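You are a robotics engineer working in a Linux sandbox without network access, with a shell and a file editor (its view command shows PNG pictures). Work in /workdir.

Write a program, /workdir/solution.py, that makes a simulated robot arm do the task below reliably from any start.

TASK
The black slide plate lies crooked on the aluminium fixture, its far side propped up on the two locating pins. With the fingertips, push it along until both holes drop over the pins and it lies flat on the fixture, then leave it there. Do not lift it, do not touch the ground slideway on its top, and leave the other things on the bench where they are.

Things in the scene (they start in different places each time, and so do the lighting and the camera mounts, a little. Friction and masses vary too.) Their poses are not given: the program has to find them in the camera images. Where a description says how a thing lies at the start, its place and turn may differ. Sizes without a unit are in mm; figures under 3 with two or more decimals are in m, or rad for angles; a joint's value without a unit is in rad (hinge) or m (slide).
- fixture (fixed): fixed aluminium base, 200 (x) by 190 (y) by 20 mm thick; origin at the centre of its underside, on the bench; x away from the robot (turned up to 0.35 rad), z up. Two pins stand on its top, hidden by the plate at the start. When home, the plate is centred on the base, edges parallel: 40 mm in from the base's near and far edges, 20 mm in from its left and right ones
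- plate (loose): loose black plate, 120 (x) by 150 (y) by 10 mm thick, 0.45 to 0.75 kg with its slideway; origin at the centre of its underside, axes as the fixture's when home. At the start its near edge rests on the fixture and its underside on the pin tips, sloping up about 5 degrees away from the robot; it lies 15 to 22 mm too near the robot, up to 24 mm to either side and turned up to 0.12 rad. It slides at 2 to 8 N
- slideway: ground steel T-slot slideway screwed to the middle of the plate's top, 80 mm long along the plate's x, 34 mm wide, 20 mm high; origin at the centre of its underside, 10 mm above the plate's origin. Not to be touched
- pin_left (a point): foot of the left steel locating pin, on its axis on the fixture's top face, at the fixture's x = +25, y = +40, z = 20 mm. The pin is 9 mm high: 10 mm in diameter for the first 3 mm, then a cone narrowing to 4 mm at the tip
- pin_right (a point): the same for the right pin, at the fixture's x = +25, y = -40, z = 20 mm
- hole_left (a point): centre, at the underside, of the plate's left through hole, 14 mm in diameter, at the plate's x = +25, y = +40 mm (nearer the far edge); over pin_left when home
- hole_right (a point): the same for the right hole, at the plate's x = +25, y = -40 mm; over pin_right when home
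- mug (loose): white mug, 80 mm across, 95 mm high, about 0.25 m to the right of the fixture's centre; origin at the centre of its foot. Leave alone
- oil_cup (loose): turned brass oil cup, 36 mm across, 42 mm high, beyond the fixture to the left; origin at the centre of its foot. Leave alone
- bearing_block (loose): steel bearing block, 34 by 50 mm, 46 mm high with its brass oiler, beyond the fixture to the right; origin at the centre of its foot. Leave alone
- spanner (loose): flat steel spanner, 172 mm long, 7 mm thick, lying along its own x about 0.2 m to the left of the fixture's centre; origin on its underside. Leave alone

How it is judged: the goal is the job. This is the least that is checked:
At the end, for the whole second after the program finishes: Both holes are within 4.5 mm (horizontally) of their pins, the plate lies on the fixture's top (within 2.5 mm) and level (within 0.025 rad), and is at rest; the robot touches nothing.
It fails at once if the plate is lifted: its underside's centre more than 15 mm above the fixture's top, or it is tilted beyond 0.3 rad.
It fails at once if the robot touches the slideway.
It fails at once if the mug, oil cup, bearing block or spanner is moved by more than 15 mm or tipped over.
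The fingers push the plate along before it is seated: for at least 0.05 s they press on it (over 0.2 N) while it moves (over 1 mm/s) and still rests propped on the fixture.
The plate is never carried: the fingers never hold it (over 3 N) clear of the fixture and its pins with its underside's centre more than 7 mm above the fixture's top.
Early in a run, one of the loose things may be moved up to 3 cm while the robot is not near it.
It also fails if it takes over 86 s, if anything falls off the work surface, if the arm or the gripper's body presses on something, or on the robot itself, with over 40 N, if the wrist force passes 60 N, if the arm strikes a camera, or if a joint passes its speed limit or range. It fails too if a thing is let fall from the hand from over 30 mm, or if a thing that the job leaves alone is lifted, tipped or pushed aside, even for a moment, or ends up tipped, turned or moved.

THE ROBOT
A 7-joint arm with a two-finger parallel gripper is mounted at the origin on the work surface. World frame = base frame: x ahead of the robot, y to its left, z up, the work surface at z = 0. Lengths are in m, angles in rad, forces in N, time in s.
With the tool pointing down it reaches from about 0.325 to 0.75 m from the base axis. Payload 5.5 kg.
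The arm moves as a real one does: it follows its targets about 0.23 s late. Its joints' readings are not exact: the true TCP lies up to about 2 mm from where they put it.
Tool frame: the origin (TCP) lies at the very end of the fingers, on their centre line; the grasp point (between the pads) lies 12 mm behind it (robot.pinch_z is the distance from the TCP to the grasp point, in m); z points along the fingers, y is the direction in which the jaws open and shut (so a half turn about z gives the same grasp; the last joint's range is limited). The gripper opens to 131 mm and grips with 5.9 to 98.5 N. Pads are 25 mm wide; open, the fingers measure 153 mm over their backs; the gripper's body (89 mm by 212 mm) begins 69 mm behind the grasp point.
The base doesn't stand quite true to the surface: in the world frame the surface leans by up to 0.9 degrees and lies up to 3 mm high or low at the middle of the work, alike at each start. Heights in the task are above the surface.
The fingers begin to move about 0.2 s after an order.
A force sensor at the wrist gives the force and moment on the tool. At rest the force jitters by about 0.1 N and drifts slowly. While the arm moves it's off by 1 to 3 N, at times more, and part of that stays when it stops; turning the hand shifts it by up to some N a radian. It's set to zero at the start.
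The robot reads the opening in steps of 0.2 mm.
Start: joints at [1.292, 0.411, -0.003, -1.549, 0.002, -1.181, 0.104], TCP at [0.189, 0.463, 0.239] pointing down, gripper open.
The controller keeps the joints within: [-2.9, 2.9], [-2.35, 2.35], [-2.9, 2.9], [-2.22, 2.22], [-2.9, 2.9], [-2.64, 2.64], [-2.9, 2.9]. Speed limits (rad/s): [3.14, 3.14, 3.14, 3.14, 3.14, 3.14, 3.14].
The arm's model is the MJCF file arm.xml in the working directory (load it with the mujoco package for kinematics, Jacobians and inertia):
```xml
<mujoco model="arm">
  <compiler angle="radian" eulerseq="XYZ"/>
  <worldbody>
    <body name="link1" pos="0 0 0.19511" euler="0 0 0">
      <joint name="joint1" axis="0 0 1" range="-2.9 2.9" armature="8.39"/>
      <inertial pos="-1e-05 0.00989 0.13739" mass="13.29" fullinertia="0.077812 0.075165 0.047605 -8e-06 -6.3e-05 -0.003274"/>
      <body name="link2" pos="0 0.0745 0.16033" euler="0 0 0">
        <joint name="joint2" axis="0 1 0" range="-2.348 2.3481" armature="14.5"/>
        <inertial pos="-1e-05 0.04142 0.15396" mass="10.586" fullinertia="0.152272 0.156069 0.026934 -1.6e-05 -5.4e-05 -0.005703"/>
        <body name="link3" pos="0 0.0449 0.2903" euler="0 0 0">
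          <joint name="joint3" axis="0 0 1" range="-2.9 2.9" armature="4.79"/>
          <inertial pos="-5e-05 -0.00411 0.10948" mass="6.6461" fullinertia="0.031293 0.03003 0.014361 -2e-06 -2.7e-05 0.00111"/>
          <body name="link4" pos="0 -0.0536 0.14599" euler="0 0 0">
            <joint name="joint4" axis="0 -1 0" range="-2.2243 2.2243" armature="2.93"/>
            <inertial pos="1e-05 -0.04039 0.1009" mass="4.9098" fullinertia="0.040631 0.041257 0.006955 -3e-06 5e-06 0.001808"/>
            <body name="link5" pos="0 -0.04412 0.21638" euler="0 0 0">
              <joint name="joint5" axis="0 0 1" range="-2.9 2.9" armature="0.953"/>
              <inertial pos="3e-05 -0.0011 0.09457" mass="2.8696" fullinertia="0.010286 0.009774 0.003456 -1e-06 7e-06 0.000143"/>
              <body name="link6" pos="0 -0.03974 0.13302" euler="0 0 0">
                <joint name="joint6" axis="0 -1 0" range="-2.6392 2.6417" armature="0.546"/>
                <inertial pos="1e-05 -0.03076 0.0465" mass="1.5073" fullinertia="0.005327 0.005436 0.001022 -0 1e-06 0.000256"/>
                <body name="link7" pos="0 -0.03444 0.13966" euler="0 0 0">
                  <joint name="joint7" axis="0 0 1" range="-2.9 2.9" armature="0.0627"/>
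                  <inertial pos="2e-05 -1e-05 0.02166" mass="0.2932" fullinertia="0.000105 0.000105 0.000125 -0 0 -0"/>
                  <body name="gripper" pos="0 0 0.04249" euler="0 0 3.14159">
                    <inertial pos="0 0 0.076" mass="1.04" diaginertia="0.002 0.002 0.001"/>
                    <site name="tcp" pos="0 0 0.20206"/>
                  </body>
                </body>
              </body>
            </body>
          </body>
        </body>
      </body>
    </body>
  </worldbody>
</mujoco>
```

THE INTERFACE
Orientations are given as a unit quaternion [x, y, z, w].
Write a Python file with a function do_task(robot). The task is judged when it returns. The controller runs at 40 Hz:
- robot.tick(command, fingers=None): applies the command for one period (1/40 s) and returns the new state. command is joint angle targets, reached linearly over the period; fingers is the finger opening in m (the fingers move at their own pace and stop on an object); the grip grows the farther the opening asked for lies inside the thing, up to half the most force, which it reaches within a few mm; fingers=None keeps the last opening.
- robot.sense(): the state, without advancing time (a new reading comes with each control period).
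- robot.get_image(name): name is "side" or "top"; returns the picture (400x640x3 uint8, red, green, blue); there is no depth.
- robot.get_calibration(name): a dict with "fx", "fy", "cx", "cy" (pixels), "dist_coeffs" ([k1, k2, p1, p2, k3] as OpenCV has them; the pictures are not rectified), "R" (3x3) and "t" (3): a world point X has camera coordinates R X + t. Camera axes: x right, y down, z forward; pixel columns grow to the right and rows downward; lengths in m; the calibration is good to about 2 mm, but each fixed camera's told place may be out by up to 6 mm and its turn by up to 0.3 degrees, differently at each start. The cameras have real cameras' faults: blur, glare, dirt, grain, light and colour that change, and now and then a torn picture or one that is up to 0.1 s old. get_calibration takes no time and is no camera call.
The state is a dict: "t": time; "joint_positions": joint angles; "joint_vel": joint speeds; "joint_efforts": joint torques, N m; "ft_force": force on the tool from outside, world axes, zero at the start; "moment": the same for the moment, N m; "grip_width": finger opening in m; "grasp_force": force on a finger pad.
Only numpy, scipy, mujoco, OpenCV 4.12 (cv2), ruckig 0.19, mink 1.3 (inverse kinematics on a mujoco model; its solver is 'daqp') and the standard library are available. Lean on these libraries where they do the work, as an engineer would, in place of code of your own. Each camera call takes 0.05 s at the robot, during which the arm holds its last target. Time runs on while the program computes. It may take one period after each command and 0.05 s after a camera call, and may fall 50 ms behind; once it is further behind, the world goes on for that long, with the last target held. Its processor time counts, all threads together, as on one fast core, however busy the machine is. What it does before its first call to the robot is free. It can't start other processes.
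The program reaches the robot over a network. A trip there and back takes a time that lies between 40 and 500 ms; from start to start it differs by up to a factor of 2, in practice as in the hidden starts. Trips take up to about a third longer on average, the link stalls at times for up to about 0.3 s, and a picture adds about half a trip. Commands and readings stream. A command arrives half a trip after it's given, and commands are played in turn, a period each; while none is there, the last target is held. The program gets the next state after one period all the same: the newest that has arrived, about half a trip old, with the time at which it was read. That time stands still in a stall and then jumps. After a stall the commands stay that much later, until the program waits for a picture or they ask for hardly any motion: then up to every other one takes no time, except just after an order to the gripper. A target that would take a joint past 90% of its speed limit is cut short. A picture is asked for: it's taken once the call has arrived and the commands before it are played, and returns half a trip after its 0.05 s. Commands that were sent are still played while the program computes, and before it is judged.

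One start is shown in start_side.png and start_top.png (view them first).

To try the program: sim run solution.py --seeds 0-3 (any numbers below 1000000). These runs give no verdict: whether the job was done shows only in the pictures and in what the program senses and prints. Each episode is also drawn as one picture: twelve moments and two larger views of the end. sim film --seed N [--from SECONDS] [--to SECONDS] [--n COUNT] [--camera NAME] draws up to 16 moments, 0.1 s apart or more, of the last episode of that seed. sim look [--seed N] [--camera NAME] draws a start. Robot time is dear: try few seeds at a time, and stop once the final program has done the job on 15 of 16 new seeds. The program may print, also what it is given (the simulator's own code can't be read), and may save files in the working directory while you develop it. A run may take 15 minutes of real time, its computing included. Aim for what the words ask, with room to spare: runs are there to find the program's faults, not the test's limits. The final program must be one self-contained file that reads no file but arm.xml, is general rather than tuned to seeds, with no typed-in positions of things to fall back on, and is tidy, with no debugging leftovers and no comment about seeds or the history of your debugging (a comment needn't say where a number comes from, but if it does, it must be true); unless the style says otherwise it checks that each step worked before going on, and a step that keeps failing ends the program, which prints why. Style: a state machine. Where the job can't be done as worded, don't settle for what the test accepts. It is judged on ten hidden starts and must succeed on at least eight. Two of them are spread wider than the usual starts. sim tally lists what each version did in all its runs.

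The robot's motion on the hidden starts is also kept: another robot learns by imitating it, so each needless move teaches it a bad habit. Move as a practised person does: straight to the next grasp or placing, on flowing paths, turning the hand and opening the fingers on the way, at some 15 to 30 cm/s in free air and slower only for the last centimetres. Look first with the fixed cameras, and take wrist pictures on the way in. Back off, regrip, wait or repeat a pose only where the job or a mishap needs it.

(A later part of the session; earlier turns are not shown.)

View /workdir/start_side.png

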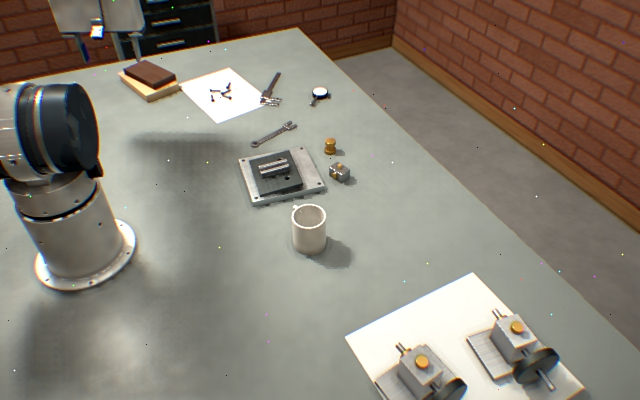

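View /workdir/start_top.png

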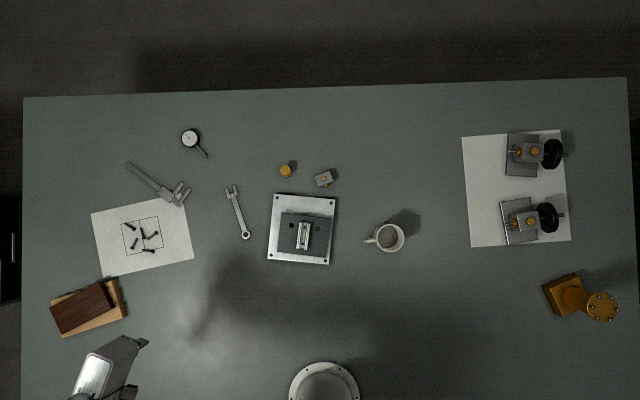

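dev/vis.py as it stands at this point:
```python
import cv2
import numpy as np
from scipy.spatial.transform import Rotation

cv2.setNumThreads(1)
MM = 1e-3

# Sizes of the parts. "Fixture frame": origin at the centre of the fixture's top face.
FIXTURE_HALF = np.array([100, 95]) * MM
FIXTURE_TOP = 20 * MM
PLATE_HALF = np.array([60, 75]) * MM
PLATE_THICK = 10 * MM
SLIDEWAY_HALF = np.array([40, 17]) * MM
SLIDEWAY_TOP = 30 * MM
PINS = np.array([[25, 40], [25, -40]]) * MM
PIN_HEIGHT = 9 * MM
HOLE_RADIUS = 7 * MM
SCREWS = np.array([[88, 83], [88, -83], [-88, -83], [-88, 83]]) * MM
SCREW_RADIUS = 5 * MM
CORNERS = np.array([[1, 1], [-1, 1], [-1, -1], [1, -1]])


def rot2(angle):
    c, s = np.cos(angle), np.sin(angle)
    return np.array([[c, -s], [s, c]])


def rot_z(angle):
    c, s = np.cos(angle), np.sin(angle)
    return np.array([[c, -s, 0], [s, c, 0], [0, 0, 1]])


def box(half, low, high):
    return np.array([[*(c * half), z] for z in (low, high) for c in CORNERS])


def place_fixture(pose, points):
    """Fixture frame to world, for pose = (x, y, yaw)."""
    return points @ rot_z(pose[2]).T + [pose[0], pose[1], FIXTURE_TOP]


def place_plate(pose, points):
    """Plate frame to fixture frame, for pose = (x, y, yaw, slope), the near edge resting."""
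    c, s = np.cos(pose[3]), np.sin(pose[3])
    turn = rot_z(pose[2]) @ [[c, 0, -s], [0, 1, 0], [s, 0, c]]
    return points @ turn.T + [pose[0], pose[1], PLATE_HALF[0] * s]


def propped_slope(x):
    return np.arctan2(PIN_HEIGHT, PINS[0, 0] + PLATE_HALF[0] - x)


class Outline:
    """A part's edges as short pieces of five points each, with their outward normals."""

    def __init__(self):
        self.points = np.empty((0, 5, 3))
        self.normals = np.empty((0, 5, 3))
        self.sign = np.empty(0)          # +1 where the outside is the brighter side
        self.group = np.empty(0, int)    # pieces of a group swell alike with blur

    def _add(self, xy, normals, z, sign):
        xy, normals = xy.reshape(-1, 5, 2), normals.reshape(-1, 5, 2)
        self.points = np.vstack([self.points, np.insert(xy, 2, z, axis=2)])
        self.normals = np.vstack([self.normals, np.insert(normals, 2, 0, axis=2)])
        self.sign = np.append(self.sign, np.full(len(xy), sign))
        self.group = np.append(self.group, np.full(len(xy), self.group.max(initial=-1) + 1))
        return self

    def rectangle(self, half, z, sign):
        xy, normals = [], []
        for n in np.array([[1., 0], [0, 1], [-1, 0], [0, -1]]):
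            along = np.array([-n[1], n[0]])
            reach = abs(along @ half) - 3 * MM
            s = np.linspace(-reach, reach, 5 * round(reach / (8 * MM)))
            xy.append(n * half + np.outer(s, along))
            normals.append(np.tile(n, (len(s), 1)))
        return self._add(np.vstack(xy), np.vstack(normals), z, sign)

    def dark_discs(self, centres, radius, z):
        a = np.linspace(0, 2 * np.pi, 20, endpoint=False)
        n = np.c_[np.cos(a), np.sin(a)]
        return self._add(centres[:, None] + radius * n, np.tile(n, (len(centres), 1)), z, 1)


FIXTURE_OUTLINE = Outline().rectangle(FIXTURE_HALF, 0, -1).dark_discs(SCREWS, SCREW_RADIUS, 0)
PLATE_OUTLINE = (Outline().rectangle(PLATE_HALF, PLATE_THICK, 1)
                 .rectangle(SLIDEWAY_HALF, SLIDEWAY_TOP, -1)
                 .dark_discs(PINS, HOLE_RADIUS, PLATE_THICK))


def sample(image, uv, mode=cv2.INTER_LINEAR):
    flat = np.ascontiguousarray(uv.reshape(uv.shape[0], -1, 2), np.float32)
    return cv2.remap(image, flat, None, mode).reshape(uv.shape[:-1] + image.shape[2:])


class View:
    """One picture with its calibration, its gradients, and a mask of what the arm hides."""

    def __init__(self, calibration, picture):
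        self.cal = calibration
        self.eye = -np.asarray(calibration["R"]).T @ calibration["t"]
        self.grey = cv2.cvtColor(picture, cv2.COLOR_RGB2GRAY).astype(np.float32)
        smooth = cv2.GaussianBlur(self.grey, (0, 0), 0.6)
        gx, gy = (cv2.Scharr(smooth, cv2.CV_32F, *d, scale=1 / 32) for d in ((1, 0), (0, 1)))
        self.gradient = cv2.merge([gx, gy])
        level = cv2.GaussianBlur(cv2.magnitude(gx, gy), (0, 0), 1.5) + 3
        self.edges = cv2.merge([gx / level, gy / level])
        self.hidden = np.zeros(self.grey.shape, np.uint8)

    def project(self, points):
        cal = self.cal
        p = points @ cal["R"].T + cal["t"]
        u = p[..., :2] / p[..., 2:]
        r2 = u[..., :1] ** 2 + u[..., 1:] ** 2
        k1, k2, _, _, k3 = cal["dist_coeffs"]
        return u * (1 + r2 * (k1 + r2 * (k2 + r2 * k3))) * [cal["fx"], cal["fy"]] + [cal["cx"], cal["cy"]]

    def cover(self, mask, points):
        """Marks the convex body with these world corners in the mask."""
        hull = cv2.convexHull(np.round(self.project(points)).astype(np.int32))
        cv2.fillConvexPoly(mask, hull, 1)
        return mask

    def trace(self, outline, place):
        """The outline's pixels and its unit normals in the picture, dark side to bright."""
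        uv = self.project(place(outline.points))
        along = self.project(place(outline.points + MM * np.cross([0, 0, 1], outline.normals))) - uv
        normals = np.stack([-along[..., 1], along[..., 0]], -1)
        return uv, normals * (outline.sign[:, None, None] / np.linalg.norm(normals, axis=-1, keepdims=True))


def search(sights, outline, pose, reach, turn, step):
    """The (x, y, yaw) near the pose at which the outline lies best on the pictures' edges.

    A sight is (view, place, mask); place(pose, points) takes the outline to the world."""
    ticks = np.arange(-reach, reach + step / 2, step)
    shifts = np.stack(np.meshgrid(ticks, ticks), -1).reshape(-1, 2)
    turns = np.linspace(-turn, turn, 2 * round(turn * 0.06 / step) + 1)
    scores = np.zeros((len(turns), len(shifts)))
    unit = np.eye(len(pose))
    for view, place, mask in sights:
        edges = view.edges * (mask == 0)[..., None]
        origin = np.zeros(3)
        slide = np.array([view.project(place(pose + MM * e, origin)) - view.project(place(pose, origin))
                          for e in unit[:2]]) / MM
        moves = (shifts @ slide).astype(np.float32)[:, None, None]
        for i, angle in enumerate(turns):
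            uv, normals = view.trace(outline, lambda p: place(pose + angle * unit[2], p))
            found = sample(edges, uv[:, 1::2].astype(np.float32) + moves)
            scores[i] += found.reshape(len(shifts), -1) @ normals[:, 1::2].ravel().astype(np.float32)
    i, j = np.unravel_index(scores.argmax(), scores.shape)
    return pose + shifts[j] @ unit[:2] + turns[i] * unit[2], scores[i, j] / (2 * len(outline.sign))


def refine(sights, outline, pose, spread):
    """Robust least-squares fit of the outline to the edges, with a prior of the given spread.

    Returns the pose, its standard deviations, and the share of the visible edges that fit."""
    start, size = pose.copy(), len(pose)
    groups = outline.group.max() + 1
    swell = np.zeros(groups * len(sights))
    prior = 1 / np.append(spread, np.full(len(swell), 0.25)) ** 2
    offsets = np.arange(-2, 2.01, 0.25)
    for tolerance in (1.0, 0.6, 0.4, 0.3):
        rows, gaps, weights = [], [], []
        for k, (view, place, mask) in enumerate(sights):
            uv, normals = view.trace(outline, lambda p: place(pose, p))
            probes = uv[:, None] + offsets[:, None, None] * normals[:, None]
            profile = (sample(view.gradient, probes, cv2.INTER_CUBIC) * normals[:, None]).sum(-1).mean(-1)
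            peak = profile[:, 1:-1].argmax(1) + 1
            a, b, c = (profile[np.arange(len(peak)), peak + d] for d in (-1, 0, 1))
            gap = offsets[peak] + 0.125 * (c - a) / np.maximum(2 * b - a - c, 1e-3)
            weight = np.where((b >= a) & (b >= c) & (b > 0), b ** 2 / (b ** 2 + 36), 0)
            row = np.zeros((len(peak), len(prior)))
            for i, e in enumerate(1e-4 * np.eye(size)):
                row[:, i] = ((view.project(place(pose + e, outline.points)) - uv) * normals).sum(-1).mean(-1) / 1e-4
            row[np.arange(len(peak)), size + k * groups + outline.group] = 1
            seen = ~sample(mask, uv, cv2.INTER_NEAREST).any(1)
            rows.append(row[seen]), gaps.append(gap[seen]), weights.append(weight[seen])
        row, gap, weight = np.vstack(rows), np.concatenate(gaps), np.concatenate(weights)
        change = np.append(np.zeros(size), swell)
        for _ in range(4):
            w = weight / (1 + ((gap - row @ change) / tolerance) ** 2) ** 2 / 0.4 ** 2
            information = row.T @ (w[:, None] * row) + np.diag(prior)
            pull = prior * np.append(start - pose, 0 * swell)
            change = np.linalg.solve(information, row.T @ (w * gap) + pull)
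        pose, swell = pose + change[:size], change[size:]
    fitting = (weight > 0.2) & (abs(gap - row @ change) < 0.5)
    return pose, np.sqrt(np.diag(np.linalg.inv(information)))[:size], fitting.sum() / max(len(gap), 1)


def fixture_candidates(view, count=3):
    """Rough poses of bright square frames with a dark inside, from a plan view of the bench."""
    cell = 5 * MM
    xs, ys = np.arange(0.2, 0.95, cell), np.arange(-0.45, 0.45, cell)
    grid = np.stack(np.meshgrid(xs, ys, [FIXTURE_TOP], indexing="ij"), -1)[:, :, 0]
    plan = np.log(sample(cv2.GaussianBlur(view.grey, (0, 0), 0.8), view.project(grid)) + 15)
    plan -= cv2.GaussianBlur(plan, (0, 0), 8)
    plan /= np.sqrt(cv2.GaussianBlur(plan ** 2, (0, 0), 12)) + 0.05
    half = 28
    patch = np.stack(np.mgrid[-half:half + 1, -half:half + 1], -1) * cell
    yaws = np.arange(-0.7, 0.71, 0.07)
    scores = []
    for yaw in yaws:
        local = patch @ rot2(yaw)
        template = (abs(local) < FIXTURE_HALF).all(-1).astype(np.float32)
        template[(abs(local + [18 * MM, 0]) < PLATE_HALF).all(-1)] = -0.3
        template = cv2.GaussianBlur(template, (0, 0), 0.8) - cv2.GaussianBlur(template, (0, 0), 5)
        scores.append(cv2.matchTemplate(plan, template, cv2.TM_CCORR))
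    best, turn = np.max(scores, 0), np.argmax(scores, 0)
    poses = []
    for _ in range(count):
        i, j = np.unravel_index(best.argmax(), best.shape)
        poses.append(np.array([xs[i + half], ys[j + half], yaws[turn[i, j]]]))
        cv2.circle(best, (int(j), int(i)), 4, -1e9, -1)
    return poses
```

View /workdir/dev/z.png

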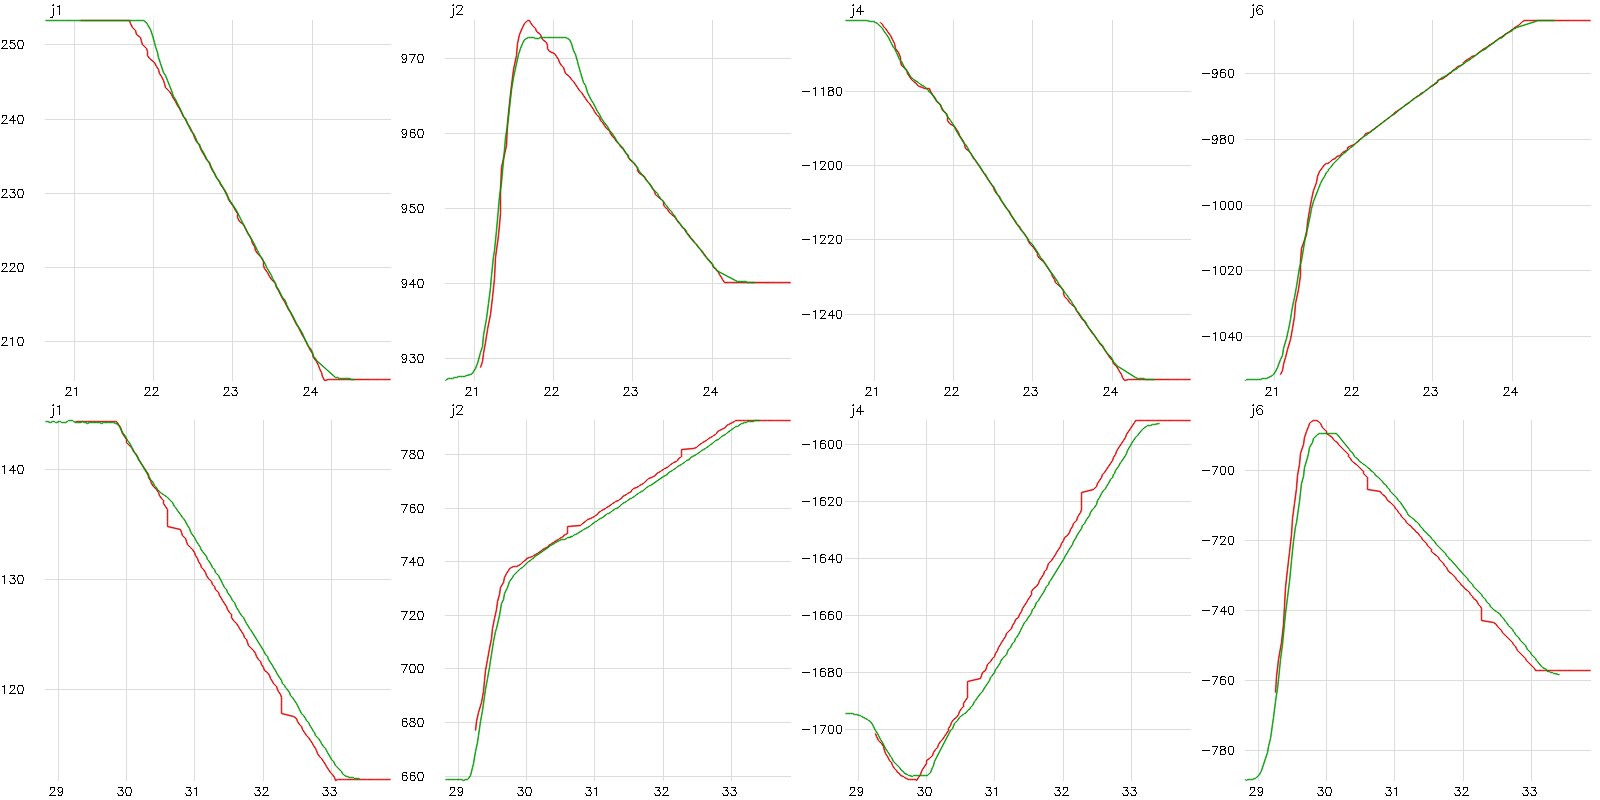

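```bash
cd /workdir; cat > solution.py <<'E'
"""Push the slide plate over its two locating pins with the fingertips.

The fixed cameras give the plate's pose on the fixture to a fraction of a millimetre, but the
fixture's place in the world only roughly. Every push is therefore measured from the moment the
wrist feels the plate. A plate that lies well to one side is first pushed into line from that
side; a push on the near edge then squares it, steers out the rest and drops it over the pins.

    LOCATE -> APPROACH -> CHECK -> PUSH -> WITHDRAW -> VERIFY -> DONE

A lining-up push leads back to APPROACH. A check that finds the plate elsewhere leads to APPROACH,
one that cannot make it out to WITHDRAW. A plate that VERIFY finds unseated is pushed again.

Poses of the fixture are (x, y, yaw) in the world, and of the hand (x, y, z, yaw). Poses of the
plate are (x, y, yaw, slope) in the fixture frame, whose origin is the centre of the fixture's top.
"""
from enum import Enum, auto
from functools import partial

import cv2
import mink
import mujoco
import numpy as np
import ruckig
from scipy.interpolate import BPoly

cv2.setNumThreads(1)

MM = 1e-3
DT = 1 / 40

# The parts
FIXTURE_HALF = np.array([100, 95]) * MM
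FIXTURE_TOP = 20 * MM
SCREWS = np.array([[88, 83], [88, -83], [-88, -83], [-88, 83]]) * MM
SCREW_RADIUS = 5 * MM
PINS = np.array([[25, 40], [25, -40]]) * MM
PIN_HEIGHT = 9 * MM
PLATE_HALF = np.array([60, 75]) * MM
PLATE_THICK = 10 * MM
HOLE_RADIUS = 7 * MM
SLIDEWAY_HALF = np.array([40, 17]) * MM
SLIDEWAY_TOP = 30 * MM
START_SHORTFALL = 18 * MM     # how far short of home the plate starts, about
CAPTURE = 5 * MM              # a pin's tip enters its hole within this offset
FRICTION_RADIUS = 74 * MM     # rms distance of the propped plate's supports from its centre

# The hand
PAD_HALF_WIDTH = 12.5 * MM
TIP_THICK = 8 * MM
WRIST_LEVER = 0.2             # from the force sensor to the fingertips
CORNER_MARGIN = 22 * MM       # the fingers push this far in from the ends of an edge
INNER_REACH = 0.36

# Motion
TRAVEL_SPEED = 0.3
PUSH_SPEED = 25 * MM
REACTION_TIME = 0.75          # from a command to the reading of its effect, with reserve
HOVER_HEIGHT = 60 * MM
END_PUSH_HEIGHT = 4 * MM
SIDE_PUSH_HEIGHT = 5.5 * MM
GAP = 15 * MM                 # more than the error of the fixture's place in the world
STEERING = 0.25               # sideways travel per forward travel that the pads' friction allows
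TOUCH_FORCE = 0.3
JAM_FORCE = 14.0

# Checks
SEATED_OFFSET = 3.2 * MM
SEATED_SLOPE = 0.03
MAX_LOOKS = 4
MAX_PUSHES = 7
MAX_APPROACHES = 12
LAST_APPROACH_TIME = 68.0


class Failure(Exception):
    """A step keeps failing; the message says why."""


# ---------------------------------------------------------------- geometry

def rot2(angle):
    c, s = np.cos(angle), np.sin(angle)
    return np.array([[c, -s], [s, c]])


def rot_z(angle):
    c, s = np.cos(angle), np.sin(angle)
    return np.array([[c, -s, 0], [s, c, 0], [0, 0, 1]])


def box(half, low, high):
    return np.array([[i * half[0], j * half[1], z] for i in (-1, 1) for j in (-1, 1) for z in (low, high)])


def place_fixture(fixture, points):
    """Points of the fixture frame in the world."""
    return points @ rot_z(fixture[2]).T + [fixture[0], fixture[1], FIXTURE_TOP]


def place_plate(fixture, plate, points):
    """Points of the plate in the world, its near edge resting on the fixture."""
    c, s = np.cos(plate[3]), np.sin(plate[3])
    turn = rot_z(plate[2]) @ [[c, 0, -s], [0, 1, 0], [s, 0, c]]
    return place_fixture(fixture, points @ turn.T + [plate[0], plate[1], PLATE_HALF[0] * s])


def hole_offset(plate):
    """The larger of the two holes' distances from their pins."""
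    return np.linalg.norm(PINS @ rot2(plate[2]).T + plate[:2] - PINS, axis=1).max()


def propped(x, y, yaw):
    """The pose of a plate that rests on the pin tips."""
    return np.array([x, y, yaw, np.arctan2(PIN_HEIGHT, PINS[0, 0] + PLATE_HALF[0] - x)])


def is_seated(plate):
    return hole_offset(plate) < SEATED_OFFSET and plate[3] < SEATED_SLOPE


def describe(plate):
    return (f"x {plate[0] / MM:.1f} mm, y {plate[1] / MM:.1f} mm, "
            f"turn {plate[2]:.3f} rad, slope {plate[3]:.3f} rad")


# ---------------------------------------------------------------- vision

class Outline:
    """A part's edges as short pieces of five points each, with their outward normals."""

    NORMALS = np.array([[1., 0], [0, 1], [-1, 0], [0, -1]])

    def __init__(self):
        self.points = np.empty((0, 5, 3))
        self.normals = np.empty((0, 5, 3))
        self.sign = np.empty(0)          # the brighter side: 1 outside, -1 inside, 0 either
        self.group = np.empty(0, int)    # the pieces of a group swell alike with blur

    def add(self, points, normals, sign):
        count = len(points) // 5
        self.points = np.vstack([self.points, points.reshape(count, 5, 3)])
        self.normals = np.vstack([self.normals, np.insert(normals, 2, 0, axis=1).reshape(count, 5, 3)])
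        self.sign = np.append(self.sign, np.full(count, sign))
        self.group = np.append(self.group, np.full(count, self.group.max(initial=-1) + 1))
        return self

    def rectangle(self, half, heights, sign):
        points, normals = [], []
        for normal, z in zip(self.NORMALS, np.broadcast_to(heights, 4)):
            along = np.array([-normal[1], normal[0]])
            reach = abs(along @ half) - 3 * MM
            steps = np.linspace(-reach, reach, 5 * round(reach / (8 * MM)))
            points.append(np.insert(normal * half + np.outer(steps, along), 2, z, axis=1))
            normals.append(np.tile(normal, (len(steps), 1)))
        return self.add(np.vstack(points), np.vstack(normals), sign)

    def dark_discs(self, centres, radius, z):
        angles = np.linspace(0, 2 * np.pi, 20, endpoint=False)
        normals = np.tile(np.c_[np.cos(angles), np.sin(angles)], (len(centres), 1))
        points = np.repeat(centres, len(angles), axis=0) + radius * normals
        return self.add(np.insert(points, 2, z, axis=1), normals, 1)


def sample(image, uv, mode=cv2.INTER_LINEAR):
    flat = np.ascontiguousarray(uv.reshape(uv.shape[0], -1, 2), np.float32)
    return cv2.remap(image, flat, None, mode).reshape(uv.shape[:-1] + image.shape[2:])


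class Camera:
    """A fixed camera, its latest picture, and the fixture's pose as this camera sees it."""

    SHAPE = (400, 640)

    def __init__(self, robot, name, fixture_sign):
        self.robot, self.name = robot, name
        self.cal = robot.get_calibration(name)
        self.eye = -self.cal["R"].T @ self.cal["t"]
        self.fixture = None
        self.fixture_outline = (Outline().rectangle(FIXTURE_HALF, 0, fixture_sign)
                                .dark_discs(SCREWS, SCREW_RADIUS, 0))
        self.plate_outline = self.grey = self.gradient = self.edges = None

    def shoot(self):
        self.grey = cv2.cvtColor(self.robot.get_image(self.name), cv2.COLOR_RGB2GRAY).astype(np.float32)
        smooth = cv2.GaussianBlur(self.grey, (0, 0), 0.6)
        gx, gy = (cv2.Scharr(smooth, cv2.CV_32F, *order, scale=1 / 32) for order in ((1, 0), (0, 1)))
        level = cv2.GaussianBlur(cv2.magnitude(gx, gy), (0, 0), 1.5) + 3
        self.gradient = cv2.merge([gx, gy])
        self.edges = cv2.merge([gx / level, gy / level])

    def set_fixture(self, fixture):
        """Where a side of the plate faces the camera, its silhouette is the lower edge."""
        self.fixture = fixture
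        facing = Outline.NORMALS @ ((self.eye[:2] - fixture[:2]) @ rot2(fixture[2])) > np.tile(PLATE_HALF, 2)
        self.plate_outline = (Outline().rectangle(PLATE_HALF, np.where(facing, 0, PLATE_THICK), 1)
                              .rectangle(SLIDEWAY_HALF, SLIDEWAY_TOP, -1)
                              .dark_discs(PINS, HOLE_RADIUS, PLATE_THICK))

    def project(self, points):
        cal = self.cal
        p = points @ cal["R"].T + cal["t"]
        u = p[..., :2] / p[..., 2:]
        r2 = u[..., :1] ** 2 + u[..., 1:] ** 2
        k1, k2, _, _, k3 = cal["dist_coeffs"]
        return u * (1 + r2 * (k1 + r2 * (k2 + r2 * k3))) * [cal["fx"], cal["fy"]] + [cal["cx"], cal["cy"]]

    def mask(self, bodies):
        """The pixels covered by convex bodies, each given by world points."""
        mask = np.zeros(self.SHAPE, np.uint8)
        for points in bodies:
            cv2.fillConvexPoly(mask, cv2.convexHull(np.round(self.project(points)).astype(np.int32)), 1)
        return mask

    def fixture_sight(self, bodies):
        return Sight(self, self.fixture_outline, place_fixture, self.mask(bodies))

    def plate_sight(self, bodies):
        return Sight(self, self.plate_outline, partial(place_plate, self.fixture), self.mask(bodies))


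class Sight:
    """A part's outline as one camera sees it; place(pose, points) takes it to the world."""

    def __init__(self, camera, outline, place, mask):
        self.camera, self.outline, self.place, self.mask = camera, outline, place, mask

    def pixels(self, pose, shift=0.0):
        return self.camera.project(self.place(pose, self.outline.points + shift))

    def trace(self, pose):
        """The outline's pixels and its outward unit normals in the picture."""
        uv = self.pixels(pose)
        along = self.pixels(pose, MM * np.cross([0, 0, 1], self.outline.normals)) - uv
        normals = np.stack([-along[..., 1], along[..., 0]], -1)
        return uv, normals / np.linalg.norm(normals, axis=-1, keepdims=True)

    def visible(self, pose):
        return ~sample(self.mask, self.pixels(pose), cv2.INTER_NEAREST).any(1)

    def oriented(self, contrast):
        """Outward contrasts (pieces on the last axis), made positive where they are as expected."""
        return np.where(self.outline.sign == 0, abs(contrast), contrast * self.outline.sign)


def search(sights, pose, reach, turn, step=2 * MM):
    """The pose within reach and turn at which the outlines lie best on edges, and its score."""
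    ticks = np.arange(-reach, reach + step / 2, step)
    shifts = np.stack(np.meshgrid(ticks, ticks), -1).reshape(-1, 2)
    turns = np.linspace(-turn, turn, 2 * round(turn * PLATE_HALF[0] / step) + 1)
    scores = np.zeros((len(turns), len(shifts)))
    unit = np.eye(len(pose))
    for sight in sights:
        edges = sight.camera.edges * (sight.mask == 0)[..., None]
        slide = np.array([(sight.pixels(pose + MM * e) - sight.pixels(pose)).mean((0, 1)) for e in unit[:2]])
        moves = (shifts @ slide / MM).astype(np.float32)[:, None]
        for i, angle in enumerate(turns):
            uv, normals = (a[:, 2].astype(np.float32) for a in sight.trace(pose + angle * unit[2]))
            found = sample(edges, uv + moves)
            scores[i] += sight.oriented(found[..., 0] * normals[:, 0] + found[..., 1] * normals[:, 1]).mean(1)
    i, j = np.unravel_index(scores.argmax(), scores.shape)
    return pose + shifts[j] @ unit[:2] + turns[i] * unit[2], scores[i, j]


def measure_edges(sight, pose):
    """For each visible piece: how far off its edge is in pixels, a weight, and the pose's Jacobian."""
    uv, normals = sight.trace(pose)
    step = 0.25
    offsets = np.arange(-2, 2 + step, step)
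    found = sample(sight.camera.gradient, uv + offsets[:, None, None, None] * normals, cv2.INTER_CUBIC)
    profile = sight.oriented((found * normals).sum(-1).mean(-1))
    peak = profile[1:-1].argmax(0) + 1
    before, top, after = (profile[peak + i, np.arange(len(peak))] for i in (-1, 0, 1))
    gap = offsets[peak] + step / 2 * (after - before) / np.maximum(2 * top - before - after, 1e-3)
    weight = np.where(top >= np.maximum(np.maximum(before, after), 0), top ** 2 / (top ** 2 + 36), 0)
    jacobian = np.column_stack([((sight.pixels(pose + e) - uv) * normals).sum(-1).mean(-1) / 1e-4
                                for e in 1e-4 * np.eye(len(pose))])
    seen = sight.visible(pose)
    return gap[seen], weight[seen], jacobian[seen], sight.outline.group[seen]


def refine(sights, pose, spread):
    """Robust least-squares fit of the outlines to the edges, from a prior of the given spread.

    Returns the pose, its standard deviations, and the share of the visible pieces that fit."""
    edge_noise, swell_spread = 0.4, 0.25    # pixels
    start, size = pose, len(pose)
    groups = sights[0].outline.group.max() + 1
    swell = np.zeros(groups * len(sights))
    prior = 1 / np.append(spread, np.full(len(swell), swell_spread)) ** 2
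    for tolerance in (1.0, 0.6, 0.4, 0.3):
        gaps, weights, jacobians, members = zip(*(measure_edges(sight, pose) for sight in sights))
        gap, weight = np.concatenate(gaps), np.concatenate(weights)
        member = np.concatenate([k * groups + group for k, group in enumerate(members)])
        rows = np.hstack([np.vstack(jacobians), np.eye(len(swell))[member]])
        change = np.append(np.zeros(size), swell)
        pull = prior * np.append(start - pose, np.zeros_like(swell))
        for _ in range(4):
            trust = weight / (1 + ((gap - rows @ change) / tolerance) ** 2) ** 2 / edge_noise ** 2
            information = rows.T @ (trust[:, None] * rows) + np.diag(prior)
            change = np.linalg.solve(information, rows.T @ (trust * gap) + pull)
        pose, swell = pose + change[:size], change[size:]
    fitting = (weight > 0.2) & (abs(gap - rows @ change) < 0.5)
    return pose, np.sqrt(np.diag(np.linalg.inv(information)))[:size], fitting.sum() / max(len(gap), 1)


def fixture_candidates(camera, count=4):
    """Rough poses of bright square frames with a dark inside, from a plan view of the bench."""
    cell, half = 5 * MM, 28
    xs, ys = np.arange(0.15, 0.95, cell), np.arange(-0.5, 0.55, cell)
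    grid = np.stack(np.meshgrid(xs, ys, [FIXTURE_TOP], indexing="ij"), -1)[:, :, 0]
    plan = np.log(sample(cv2.GaussianBlur(camera.grey, (0, 0), 0.8), camera.project(grid)) + 15)
    plan -= cv2.GaussianBlur(plan, (0, 0), 8)
    plan /= np.sqrt(cv2.GaussianBlur(plan ** 2, (0, 0), 12)) + 0.05
    patch = np.stack(np.mgrid[-half:half + 1, -half:half + 1], -1) * cell
    yaws = np.linspace(-0.7, 0.7, 21)
    scores = []
    for yaw in yaws:
        local = patch @ rot2(yaw)
        template = (abs(local) < FIXTURE_HALF).all(-1).astype(np.float32)
        template[(abs(local + [START_SHORTFALL, 0]) < PLATE_HALF).all(-1)] = -0.3
        template = cv2.GaussianBlur(template, (0, 0), 0.8) - cv2.GaussianBlur(template, (0, 0), 5)
        scores.append(cv2.matchTemplate(plan, template, cv2.TM_CCORR))
    best, turn = np.max(scores, 0), np.argmax(scores, 0)
    poses = []
    for _ in range(count):
        i, j = np.unravel_index(best.argmax(), best.shape)
        poses.append(np.array([xs[i + half], ys[j + half], yaws[turn[i, j]]]))
        cv2.circle(best, (int(j), int(i)), 4, float(best.min()), -1)
    return poses


class Eyes:
    """Finds the fixture, and the plate on it, in the two fixed cameras."""

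    WIDE_SPREAD = (10 * MM, 10 * MM, 0.1)

    def __init__(self, robot):
        self.top = Camera(robot, "top", fixture_sign=-1)
        self.side = Camera(robot, "side", fixture_sign=0)

    def find_scene(self, arm_bodies):
        """Finds the fixture and returns the plate's pose, or None."""
        self.top.shoot()
        sights = [self.top.fixture_sight(arm_bodies)]
        rough, _ = max((search(sights, pose, 10 * MM, 0.1) for pose in fixture_candidates(self.top)),
                       key=lambda found: found[1])
        fixture, _, quality = refine(sights, rough, self.WIDE_SPREAD)
        if quality < 0.6:
            return None
        self.top.set_fixture(fixture)
        self.side.shoot()
        sights = [self.side.fixture_sight(arm_bodies)]
        fixture, _, quality = refine(sights, search(sights, fixture, 26 * MM, 0)[0], self.WIDE_SPREAD)
        if quality > 0.4:
            self.side.set_fixture(fixture)
        return self.fit_plate([self.top], arm_bodies, propped(-START_SHORTFALL, 0, 0), wide=True)

    def find_plate(self, arm_bodies, expected, wide):
        """The plate's pose, or None. A second camera is used only where the first leaves doubt."""
        used, plate = [], None
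        for camera in (self.top, self.side):
            if camera.fixture is None or camera.plate_sight(arm_bodies).visible(expected).mean() < 0.3:
                continue
            camera.shoot()
            used.append(camera)
            plate = self.fit_plate(used, arm_bodies, expected, wide)
            if plate is None and len(used) > 1:
                plate = self.fit_plate(used[:1], arm_bodies, expected, wide)
            if plate is not None and hole_offset(plate) > HOLE_RADIUS:
                break
        return plate

    def fit_plate(self, cameras, arm_bodies, expected, wide):
        """The plate's pose in the cameras' latest pictures, or None if it is not made out well."""
        sights = [camera.plate_sight(arm_bodies) for camera in cameras]
        rough, score = search(sights, expected, 8 * MM, 0.1)
        if wide:
            elsewhere, other_score = search(sights, expected, 42 * MM, 0.3, 3 * MM)
            if other_score > score:
                rough = elsewhere
        rough, slope_spread = propped(*rough[:3]), 0.002
        if hole_offset(rough) < HOLE_RADIUS:
            rough[3], slope_spread = rough[3] / 3, 0.05
        plate, deviation, quality = refine(sights, rough, (*self.WIDE_SPREAD, slope_spread))
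        return plate if quality > 0.45 and (deviation[:3] < (1.2 * MM, 0.8 * MM, 0.02)).all() else None


# ---------------------------------------------------------------- arm

class Arm:
    """Moves the downward-pointing hand along smooth paths."""

    TURN_LEVER = 0.15    # path length that a radian of turning counts for
    # Capsules that enclose the arm: (body, one end, other end, radius)
    CAPSULES = (("link4", (0, -0.044, 0), (0, -0.044, 0.22), 0.075),
                ("link5", (0, 0, 0), (0, 0, 0.09), 0.06),
                ("link6", (0, 0.05, 0), (0, -0.035, 0), 0.065),
                ("link6", (0, -0.034, 0), (0, -0.034, 0.2), 0.055))

    def __init__(self, robot):
        self.robot = robot
        self.model = mujoco.MjModel.from_xml_path("arm.xml")
        self.data = mujoco.MjData(self.model)
        self.ik = mink.Configuration(self.model)
        self.tool_task = mink.FrameTask("tcp", "site", position_cost=1.0, orientation_cost=0.5)
        self.posture_task = mink.PostureTask(self.model, cost=[0, 0, 3e-3, 0, 0, 0, 0])
        self.limits = [mink.ConfigurationLimit(self.model, gain=0.2, min_distance_from_limits=0.03)]
        self.state = robot.sense()
        self.ik.update(self.state["joint_positions"])
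        self.posture_task.set_target(self.state["joint_positions"])
        self.target = self.measured()

    def measured(self):
        self.data.qpos[:] = self.state["joint_positions"]
        mujoco.mj_kinematics(self.model, self.data)
        tcp = self.data.site("tcp")
        return np.append(tcp.xpos, np.arctan2(tcp.xmat[3], tcp.xmat[0]))

    def bodies(self):
        """Convex bodies that enclose the arm at its target, as world points."""
        def in_world(frame, points):
            return frame.xpos + points @ frame.xmat.reshape(3, 3).T

        ball = np.array([p for p in np.ndindex(3, 3, 3) if p != (1, 1, 1)]) - 1.0
        ball /= np.linalg.norm(ball, axis=1, keepdims=True)
        bodies = [in_world(self.ik.data.body(name), np.vstack([a + radius * ball, b + radius * ball]))
                  for name, a, b, radius in self.CAPSULES]
        housing = box((0.052, 0.114), -0.205, -0.075)
        bracket = box((0.025, 0.025), -0.135, -0.075) - [0.07, 0, 0]
        fingers = [box((0.018, 0.012), -0.08, 0.004) + [0, side * (self.state["grip_width"] + TIP_THICK) / 2, 0]
                   for side in (-1, 1)]
        return bodies + [in_world(self.ik.data.site("tcp"), part) for part in (housing, bracket, *fingers)]

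    def step(self, target, opening=None):
        turn = mink.SO3.from_matrix(rot_z(target[3]) @ np.diag([1., -1, -1]))
        self.tool_task.set_target(mink.SE3.from_rotation_and_translation(turn, target[:3]))
        for _ in range(2):
            velocity = mink.solve_ik(self.ik, [self.tool_task, self.posture_task], DT, "daqp",
                                     damping=1e-9, limits=self.limits)
            self.ik.integrate_inplace(velocity, DT)
        self.target = target
        self.state = self.robot.tick(self.ik.q, opening)

    def travel(self, controls, opening=None):
        """Follows the Bezier curve from the present target over these control poses."""
        curve = BPoly(np.array([self.target, *controls])[:, None], [0, 1])
        knots = np.linspace(0, 1, 200)
        steps = np.diff(curve(knots), axis=0) * [1, 1, 1, self.TURN_LEVER]
        lengths = np.append(0, np.linalg.norm(steps, axis=1).cumsum())
        pace = Pace(TRAVEL_SPEED, acceleration=0.7, jerk=4.0)
        while not pace.arrived:
            self.step(curve(np.interp(pace.towards(lengths[-1]), lengths, knots)), opening)


class Pace:
    """Jerk-limited progress along a path, towards a goal that may move."""

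    def __init__(self, speed, acceleration, jerk, start=0.0, start_speed=0.0):
        self.generator = ruckig.Ruckig(1, DT)
        self.input, self.output = ruckig.InputParameter(1), ruckig.OutputParameter(1)
        self.input.current_position, self.input.current_velocity = [start], [start_speed]
        self.input.max_velocity, self.input.max_acceleration, self.input.max_jerk = [speed], [acceleration], [jerk]
        self.arrived = False

    def towards(self, goal):
        self.input.target_position = [goal]
        self.arrived = self.generator.update(self.input, self.output) == ruckig.Result.Finished
        self.output.pass_to_input(self.input)
        return self.output.new_position[0]


class Feeler:
    """Senses the fingertips' first touch in the wrist's moment, which is quieter than its force."""

    def __init__(self, arm):
        self.arm = arm
        self.free = []           # readings before the touch
        self.run = []            # successive hand poses at which something was felt
        self.last_free = arm.measured()
        self.time = None
        self.zero = None
        self.load = np.zeros(3)  # force on the fingertips

    def update(self, near):
        """Takes in the latest reading; a touch counts only when the fingers are near the plate."""
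        state = self.arm.state
        if state["t"] == self.time:
            return
        self.time = state["t"]
        reading = np.array([-state["moment"][1] / WRIST_LEVER, state["moment"][0] / WRIST_LEVER,
                            state["ft_force"][2]])
        if not self.run:
            self.zero = np.median(self.free[-24:] or [reading], axis=0)
        self.load = reading - self.zero
        if self.touched:
            return
        if near and np.linalg.norm(self.load[:2]) > TOUCH_FORCE:
            self.run.append(self.arm.measured())
        else:
            self.run, self.last_free = [], self.arm.measured()
            self.free.append(reading)

    @property
    def touched(self):
        return len(self.run) >= 3

    @property
    def jammed(self):
        return np.linalg.norm(self.load) > JAM_FORCE

    def touch_pose(self):
        """Where the touch began: between the last free reading and the first loaded one."""
        return (self.last_free + self.run[0]) / 2


# ---------------------------------------------------------------- pushing

class Stroke:
    """One push with both fingertips on an edge of the plate, the hand square to the fixture.

    The fingertip that touches first carries its point of the edge to where that point lies in
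    the goal pose. The plate slides along the pushing force and turns about its centre, until
    its edge also meets the other fingertip."""

    def __init__(self, fixture, plate):
        self.fixture = fixture
        x, y = plate[:2]
        run_up = max(abs(x) - CAPTURE, 0)
        self.sideways = abs(y) > STEERING * run_up + 1 * MM and (run_up > 0 or abs(y) > abs(x))
        self.inward = np.array([0, -np.sign(y)] if self.sideways else [1. if x < 1 * MM else -1., 0])
        self.across = np.array([-self.inward[1], self.inward[0]])
        self.seats = run_up == 0 or not self.sideways
        self.height = SIDE_PUSH_HEIGHT if self.sideways else END_PUSH_HEIGHT
        self.yaw = np.sign(y) * np.pi / 2 if self.sideways else 0.0    # the bracket keeps away from the mug
        self.opening = 2 * (abs(self.across @ PLATE_HALF) - CORNER_MARGIN)

        lead = np.copysign(self.opening / 2 + TIP_THICK, plate[2]) * self.across
        point = lead - self.inward * PLATE_HALF
        lever = rot2(plate[2]) @ point
        goals = []
        if run_up > 0:
            centre = np.array([x if self.sideways else np.sign(x) * CAPTURE, 0])
            slide = centre - plate[:2]
            turned = plate[2] + (lever[0] * slide[1] - lever[1] * slide[0]) / FRICTION_RADIUS ** 2
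            goals.append(propped(*centre, np.clip(turned, min(plate[2], 0), max(plate[2], 0))))
        if self.seats:
            goals.append(np.zeros(4))
        self.goal = goals[-1]
        self.touch = plate[:2] + lever - lead - PAD_HALF_WIDTH * self.inward
        moves = np.array([goal[:2] + rot2(goal[2]) @ point - plate[:2] - lever for goal in goals])
        self.depths = np.maximum.accumulate(np.maximum(moves @ self.inward, 1 * MM))
        self.drifts = np.clip(moves @ self.across, -self.depths, self.depths)
        self.slant = self.drifts[0] / self.depths[0]
        self.lead = self.depths[0] + 1 * MM    # the most that commands may run ahead of the hand
        self.speed = np.clip(self.lead / REACTION_TIME, 4 * MM, PUSH_SPEED)

    def pose(self, depth, height, touch_depth=np.inf):
        """The hand's pose at a depth past the expected touch; it bends after the real touch."""
        drift = self.slant * depth
        if depth > touch_depth:
            drift = self.slant * touch_depth + np.interp(depth - touch_depth, [0, *self.depths], [0, *self.drifts])
        xy = self.touch + depth * self.inward + drift * self.across
        return np.append(place_fixture(self.fixture, np.append(xy, height)), self.fixture[2] + self.yaw)

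    def depth(self, pose):
        return ((pose[:2] - self.fixture[:2]) @ rot2(self.fixture[2]) - self.touch) @ self.inward

    def hover(self):
        run_in = 30 * MM if self.inward[0] > 0 else 6 * MM
        return self.pose(-GAP - run_in, HOVER_HEIGHT)

    def backwards(self, distance, rise):
        """A change of the hand's pose away from the edge and up."""
        return np.array([*(rot2(self.fixture[2]) @ self.inward * -distance), rise, 0])


# ---------------------------------------------------------------- the job

class State(Enum):
    LOCATE = auto()
    APPROACH = auto()
    CHECK = auto()
    PUSH = auto()
    WITHDRAW = auto()
    VERIFY = auto()
    DONE = auto()


class Job:
    def __init__(self, robot):
        self.eyes = Eyes(robot)
        self.arm = Arm(robot)
        self.plate = None          # the plate's pose, as last seen or as the last push should leave it
        self.confirmed = False     # seen with the hand close by, and not pushed since
        self.stroke = None
        self.way_out = None        # control pose that takes the lowered fingers clear of the plate
        self.pushes = self.approaches = 0

    def run(self):
        handlers = {State.LOCATE: self.locate, State.APPROACH: self.approach, State.CHECK: self.check,
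                    State.PUSH: self.push, State.WITHDRAW: self.withdraw, State.VERIFY: self.verify}
        state = State.LOCATE
        try:
            while state is not State.DONE:
                state = handlers[state]()
        except Failure as failure:
            if self.way_out is not None:
                self.withdraw()
            self.report(f"giving up in {state.name}: {failure}")

    def report(self, text):
        print(f"{self.arm.state['t']:5.1f} s  {text}")

    def locate(self):
        for _ in range(MAX_LOOKS):
            self.plate = self.eyes.find_scene(self.arm.bodies())
            if self.plate is not None:
                self.report(f"plate found: {describe(self.plate)}")
                return State.APPROACH
        raise Failure("the fixture and its plate cannot be made out in the top camera")

    def approach(self):
        """Travels to just above the start of the next push, turning and setting the fingers."""
        if self.pushes >= MAX_PUSHES or self.approaches >= MAX_APPROACHES or self.arm.state["t"] > LAST_APPROACH_TIME:
            raise Failure(f"the plate is not seated after {self.pushes} pushes ({describe(self.plate)})")
        self.approaches += 1
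        self.stroke = Stroke(self.eyes.top.fixture, self.plate)
        self.go_to(self.stroke.hover(), self.stroke.opening)
        return State.PUSH if self.confirmed else State.CHECK

    def check(self):
        """Looks again before the fingers come down: the plate may not be where it is expected."""
        plate = self.eyes.find_plate(self.arm.bodies(), self.plate, wide=True)
        if plate is None:
            self.report("the plate cannot be made out past the arm")
            return State.WITHDRAW
        self.plate = plate
        self.report(f"plate checked: {describe(plate)}")
        if is_seated(plate):
            return State.WITHDRAW
        planned, self.stroke = self.stroke, Stroke(self.eyes.top.fixture, plate)
        in_place = (self.stroke.inward @ planned.inward > 0
                    and np.linalg.norm(self.stroke.touch - planned.touch) < 8 * MM)
        return State.PUSH if in_place else State.APPROACH

    def push(self):
        """Comes down beside the plate, feels for its edge, and pushes it the planned distance."""
        self.pushes += 1
        self.confirmed = False
        feeler = Feeler(self.arm)
        self.way_out = self.stroke.backwards(20 * MM, 35 * MM)
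        if not (self.descend(feeler) and self.slide(feeler)):
            self.report("push stopped: " + ("blocked" if feeler.jammed else "the plate was not felt"))
            return State.WITHDRAW
        self.plate = self.stroke.goal
        self.report(f"pushed {self.stroke.depths[-1] / MM:.1f} mm {'sideways' if self.stroke.sideways else 'along'}, "
                    f"felt {self.stroke.depth(feeler.touch_pose()) / MM:+.1f} mm from where it was seen")
        return State.WITHDRAW if self.stroke.seats else State.APPROACH

    def descend(self, feeler):
        """Lowers the fingers on a curve that runs into the push. False if they are blocked."""
        stroke, duration = self.stroke, 1.0
        start = stroke.pose(-GAP, stroke.height)
        velocity = (stroke.pose(stroke.speed * DT - GAP, stroke.height) - start) / DT
        still = np.zeros(4)
        curve = BPoly.from_derivatives([0, duration], [[self.arm.target, still, still], [start, velocity, still]])
        for t in np.arange(DT, duration + DT / 2, DT):
            self.arm.step(curve(t))
            feeler.update(near=False)
            if feeler.jammed:
                return False
        return True

    def slide(self, feeler):
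        """Advances until the touch and from there by the stroke's length. False if it falls short."""
        stroke, arm = self.stroke, self.arm
        pace = Pace(stroke.speed, acceleration=0.1, jerk=1.0, start=-GAP, start_speed=stroke.speed)
        touch_depth, deadline, dwell = np.inf, arm.state["t"] + 10, 0.0
        while dwell < 0.15:
            hand = arm.measured()
            if feeler.touched:
                touch_depth = stroke.depth(feeler.touch_pose())
                goal = touch_depth + stroke.depths[-1]
            elif stroke.depth(hand) > GAP or arm.state["t"] > deadline:
                return False
            else:
                goal = max(stroke.depth(hand) + stroke.lead, stroke.depth(arm.target))
            arm.step(stroke.pose(pace.towards(goal), stroke.height, touch_depth))
            feeler.update(near=hand[2] < FIXTURE_TOP + stroke.height + 4 * MM)
            if feeler.jammed:
                return False
            dwell += DT * (pace.arrived and np.isfinite(touch_depth))
        return True

    def withdraw(self):
        """Takes the hand back towards the base and up, out of the cameras' view of the plate."""
        fixture = self.eyes.top.fixture
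        spot = place_fixture(fixture, np.array([-0.16, 0, 0.08]))
        spot[:2] *= max(1, INNER_REACH / np.linalg.norm(spot[:2]))
        self.go_to(np.append(spot, fixture[2]))
        return State.VERIFY

    def verify(self):
        for attempt in range(MAX_LOOKS):
            expected_home = hole_offset(self.plate) < HOLE_RADIUS
            plate = self.eyes.find_plate(self.arm.bodies(), self.plate, wide=attempt > 0 or not expected_home)
            if plate is not None:
                self.plate, self.confirmed = plate, True
                self.report(f"plate {'seated' if is_seated(plate) else 'not seated'}: {describe(plate)}")
                return State.DONE if is_seated(plate) else State.APPROACH
        raise Failure("the plate cannot be made out in the pictures")

    def go_to(self, goal, opening=None):
        """One arc to the goal: lowered fingers first leave the edge, and the hand turns above the plate."""
        here = self.arm.target
        crest = (here + goal) / 2
        crest[2] = max(crest[2], goal[2] + 10 * MM)
        controls = [crest, goal] if self.way_out is None else [here + self.way_out, crest, goal]
        self.way_out = None
        self.arm.travel(controls, opening)


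def do_task(robot):
    Job(robot).run()
E
cat > dev/wrap.py <<'E'

# ---- development wrapper
import pickle, os, traceback
class Rec:
    def __init__(s,r): s.r=r; s.log=[]; s.pics=[]; s.job=None
    def sense(s): return s.r.sense()
    def get_calibration(s,n): return s.r.get_calibration(n)
    def tick(s,q,o=None):
        st=s.r.tick(q,o); s.log.append((s.job.arm.target.copy(),np.array(q),st)); return st
    def get_image(s,n):
        im=s.r.get_image(n); s.pics.append((n,len(s.log),im,s.job.arm.bodies(),s.job.plate)); return im
def do_task(robot):
    r=Rec(robot); job=r.job=Job(r)
    try:
        job.run()
        print('fixture',job.eyes.top.fixture,None if job.eyes.side.fixture is None else (job.eyes.side.fixture-job.eyes.top.fixture)*1e3)
        extra(job)
    finally:
        k=0
        while os.path.exists(f'dev/r{k}.pkl'): k+=1
        print('saved',k)
        pickle.dump(dict(cal={n:robot.get_calibration(n) for n in('top','side')},pics=r.pics,log=r.log,f=job.eyes.top.fixture,fs=job.eyes.side.fixture),open(f'dev/r{k}.pkl','wb'))
def extra(job): pass
E
cat > dev/touch.py <<'E'
def extra(job):
    arm=job.arm;f=job.eyes.top.fixture
    for P,z0 in (((.38,.17),0),((.42,-.18),0),(place_fixture(f,np.array([.08,0,0]))[:2],.02)):
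        up=np.array([0,0,.13,0]);g=np.array([*P,z0+.006,f[2]])
        arm.travel([arm.target+up,g+up,g+up*.3]);arm.travel([g])
        for _ in range(20): arm.step(arm.target)
        F0=arm.state['ft_force'][2]
        while arm.state['ft_force'][2]-F0<2 and arm.target[2]>z0-.008: arm.step(arm.target-[0,0,.003*DT,0])
        print('touch',(arm.measured()-[0,0,z0,0]).round(4))
    arm.travel([arm.target+up])
E
# offline kinematic check: clearance of the fingers from plate/slideway on all travels
cat > dev/t2.py <<'E'
import sys;sys.path.insert(0,'.')
from solution import *
import pickle
np.set_printoptions(precision=1,suppress=True,linewidth=160)
d=pickle.load(open('dev/g0.pkl','rb'))
class R:
    q=np.array([1.292, 0.411, -0.003, -1.549, 0.002, -1.181, 0.104]);w=.131;t=0
    def __init__(s): s.L=[];s.vm=0
    def sense(s): return {'joint_positions':s.q,'grip_width':s.w,'t':s.t}
    def tick(s,q,o=None):
        s.vm=max(s.vm,abs(q-s.q).max()/DT);s.q=q.copy();s.t+=DT
        if o is not None: s.w+=np.clip(o-s.w,-.003,.003)
        s.L.append((s.job.arm.target,s.w));return s.sense()
    def get_calibration(s,n): return d['cal'][n]
def clear(L,f,p):
    out=[]
    for half,top in((PLATE_HALF,.02),(SLIDEWAY_HALF,.039)):
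        m=1
        for T,w in L:
            P=np.array([[a,s*(w/2+b),0] for a in(-.0125,0,.0125) for s in(-1,1) for b in(0,.011)])@rot_z(T[3]).T+T[:3]
            l=((P[:,:2]-f[:2])@rot2(f[2])-p[:2])@rot2(p[2]);z=P[:,2]-.02
            if top==.02 and z.min()<.008: continue
            m=min(m,np.linalg.norm(np.c_[np.maximum(abs(l)-half,0),np.maximum(z-top,0)],axis=1).min())
        out.append(m*1e3)
    return np.array(out)
for f in ([.62,0,-.35],[.46,.15,.35]):
  for p in ([-.018,.024,.12],[-.018,-.024,.12],[-.018,-.006,-.12],[-.015,.002,.12],[.01,0,0],[-.002,.004,0],[0,0,.08]):
    r=R();j=r.job=Job(r);f=np.array(f)
    for c in(j.eyes.top,j.eyes.side):c.set_fixture(f)
    j.plate=propped(*p);print(f,p)
    for k in range(3):
        r.L=[];j.approach();s=j.stroke
        print('   in',s.inward,'depths',s.depths*1e3,'drifts',s.drifts*1e3,'goal',s.goal*1e3,'clear',clear(r.L,f,j.plate),'T',len(r.L)/40,'vis',[round(c.plate_sight(j.arm.bodies()).visible(j.plate).mean()*100) for c in(j.eyes.top,j.eyes.side)])
        j.arm.travel([s.pose(s.depths[-1],s.height,0)]);j.plate=s.goal;j.way_out=s.backwards(.02,.035)
        if s.seats:
            r.L=[];j.withdraw();print('   withdraw',clear(r.L,f,j.plate),[round(c.plate_sight(j.arm.bodies()).visible(j.plate).mean()*100) for c in(j.eyes.top,j.eyes.side)],round(r.vm,2));break
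E
python dev/t2.py
```

```text
[ 0.6  0.  -0.3] [-0.018, 0.024, 0.12]
   in [ 0. -1.] depths [29.] drifts [9.3] goal [-18.    0.    0.   87.2] clear [45.3 82.2] T 2.525 vis [80, 100]
   in [1. 0.] depths [13. 18.] drifts [0. 0.] goal [0. 0. 0. 0.] clear [ 1.1 12.9] T 1.6 vis [87, 94]
   withdraw [ 2.6 41.2] [100, 100] 1.63
[ 0.6  0.  -0.3] [-0.018, -0.024, 0.12]
   in [0. 1.] depths [29.] drifts [9.3] goal [-18.    0.    0.   87.2] clear [45.2 42.4] T 3.475 vis [19, 17]
   in [1. 0.] depths [13. 18.] drifts [0. 0.] goal [0. 0. 0. 0.] clear [ 1.1 12.9] T 1.6 vis [87, 94]
   withdraw [ 2.6 41.2] [100, 100] 1.38
[ 0.6  0.  -0.3] [-0.018, -0.006, -0.12]
   in [0. 1.] depths [7.5] drifts [-3.2] goal [-18.    0.  -79.8  87.2] clear [44.7 45.6] T 3.375 vis [17, 11]
   in [1. 0.] depths [17.7 22.7] drifts [-5. -5.] goal [0. 0. 0. 0.] clear [ 0.3 11.9] T 1.625 vis [96, 100]
   withdraw [ 2.6 41.2] [100, 100] 1.31
[ 0.6  0.  -0.3] [-0.015, 0.002, 0.12]
   in [1. 0.] depths [14.1 21.9] drifts [2.7 5.6] goal [0. 0. 0. 0.] clear [60.5 77.2] T 2.6 vis [89, 94]
   withdraw [ 2.6 41.2] [100, 100] 0.64
[ 0.6  0.  -0.3] [0.01, 0, 0]
   in [-1.  0.] depths [ 5. 10.] drifts [0. 0.] goal [0. 0. 0. 0.] clear [43.4 36.3] T 3.225 vis [7, 100]
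   withdraw [ 0. 36.] [100, 100] 1.08
[ 0.6  0.  -0.3] [-0.002, 0.004, 0]
   in [ 0. -1.] depths [4.] drifts [2.] goal [0. 0. 0. 0.] clear [45.2 81.7] T 2.625 vis [76, 100]
   withdraw [ 1.5 25.9] [100, 100] 1.56
[ 0.6  0.  -0.3] [0, 0, 0.08]
   in [1. 0.] depths [4.7] drifts [4.7] goal [0. 0. 0. 0.] clear [62.6 71.6] T 2.7 vis [81, 89]
   withdraw [ 2.6 40.9] [100, 100] 0.66
[0.5 0.1 0.3] [-0.018, 0.024, 0.12]
   in [ 0. -1.] depths [29.] drifts [9.3] goal [-18.    0.    0.   87.2] clear [45.3 82.2] T 1.725 vis [91, 100]
   in [1. 0.] depths [13. 18.] drifts [0. 0.] goal [0. 0. 0. 0.] clear [ 1.1 12.9] T 1.6 vis [100, 54]
   withdraw [ 2.5 41.2] [100, 59] 1.47
[0.5 0.1 0.3] [-0.018, -0.024, 0.12]
   in [0. 1.] depths [29.] drifts [9.3] goal [-18.    0.    0.   87.2] clear [44.9 41.9] T 2.85 vis [0, 33]
   in [1. 0.] depths [13. 18.] drifts [0. 0.] goal [0. 0. 0. 0.] clear [ 1.1 12.9] T 1.6 vis [100, 54]
   withdraw [ 2.5 41.2] [100, 59] 1.42
[0.5 0.1 0.3] [-0.018, -0.006, -0.12]
   in [0. 1.] depths [7.5] drifts [-3.2] goal [-18.    0.  -79.8  87.2] clear [44.2 40.8] T 2.8 vis [0, 22]
   in [1. 0.] depths [17.7 22.7] drifts [-5. -5.] goal [0. 0. 0. 0.] clear [ 0.3 11.9] T 1.625 vis [100, 65]
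   withdraw [ 2.5 41.2] [100, 59] 1.33
[0.5 0.1 0.3] [-0.015, 0.002, 0.12]
   in [1. 0.] depths [14.1 21.9] drifts [2.7 5.6] goal [0. 0. 0. 0.] clear [60.5 77.2] T 2.125 vis [100, 43]
   withdraw [ 2.5 41.2] [100, 59] 0.75
[0.5 0.1 0.3] [0.01, 0, 0]
   in [-1.  0.] depths [ 5. 10.] drifts [0. 0.] goal [0. 0. 0. 0.] clear [45.2 41.8] T 2.3 vis [63, 100]
   withdraw [ 0.4 35.8] [100, 59] 0.86
[0.5 0.1 0.3] [-0.002, 0.004, 0]
   in [ 0. -1.] depths [4.] drifts [2.] goal [0. 0. 0. 0.] clear [45.2 81.7] T 1.825 vis [89, 100]
   withdraw [ 1.5 25.6] [100, 61] 1.43
[0.5 0.1 0.3] [0, 0, 0.08]
   in [1. 0.] depths [4.7] drifts [4.7] goal [0. 0. 0. 0.] clear [62.6 71.6] T 2.225 vis [100, 22]
   withdraw [ 2.5 40.9] [100, 59] 0.77
```

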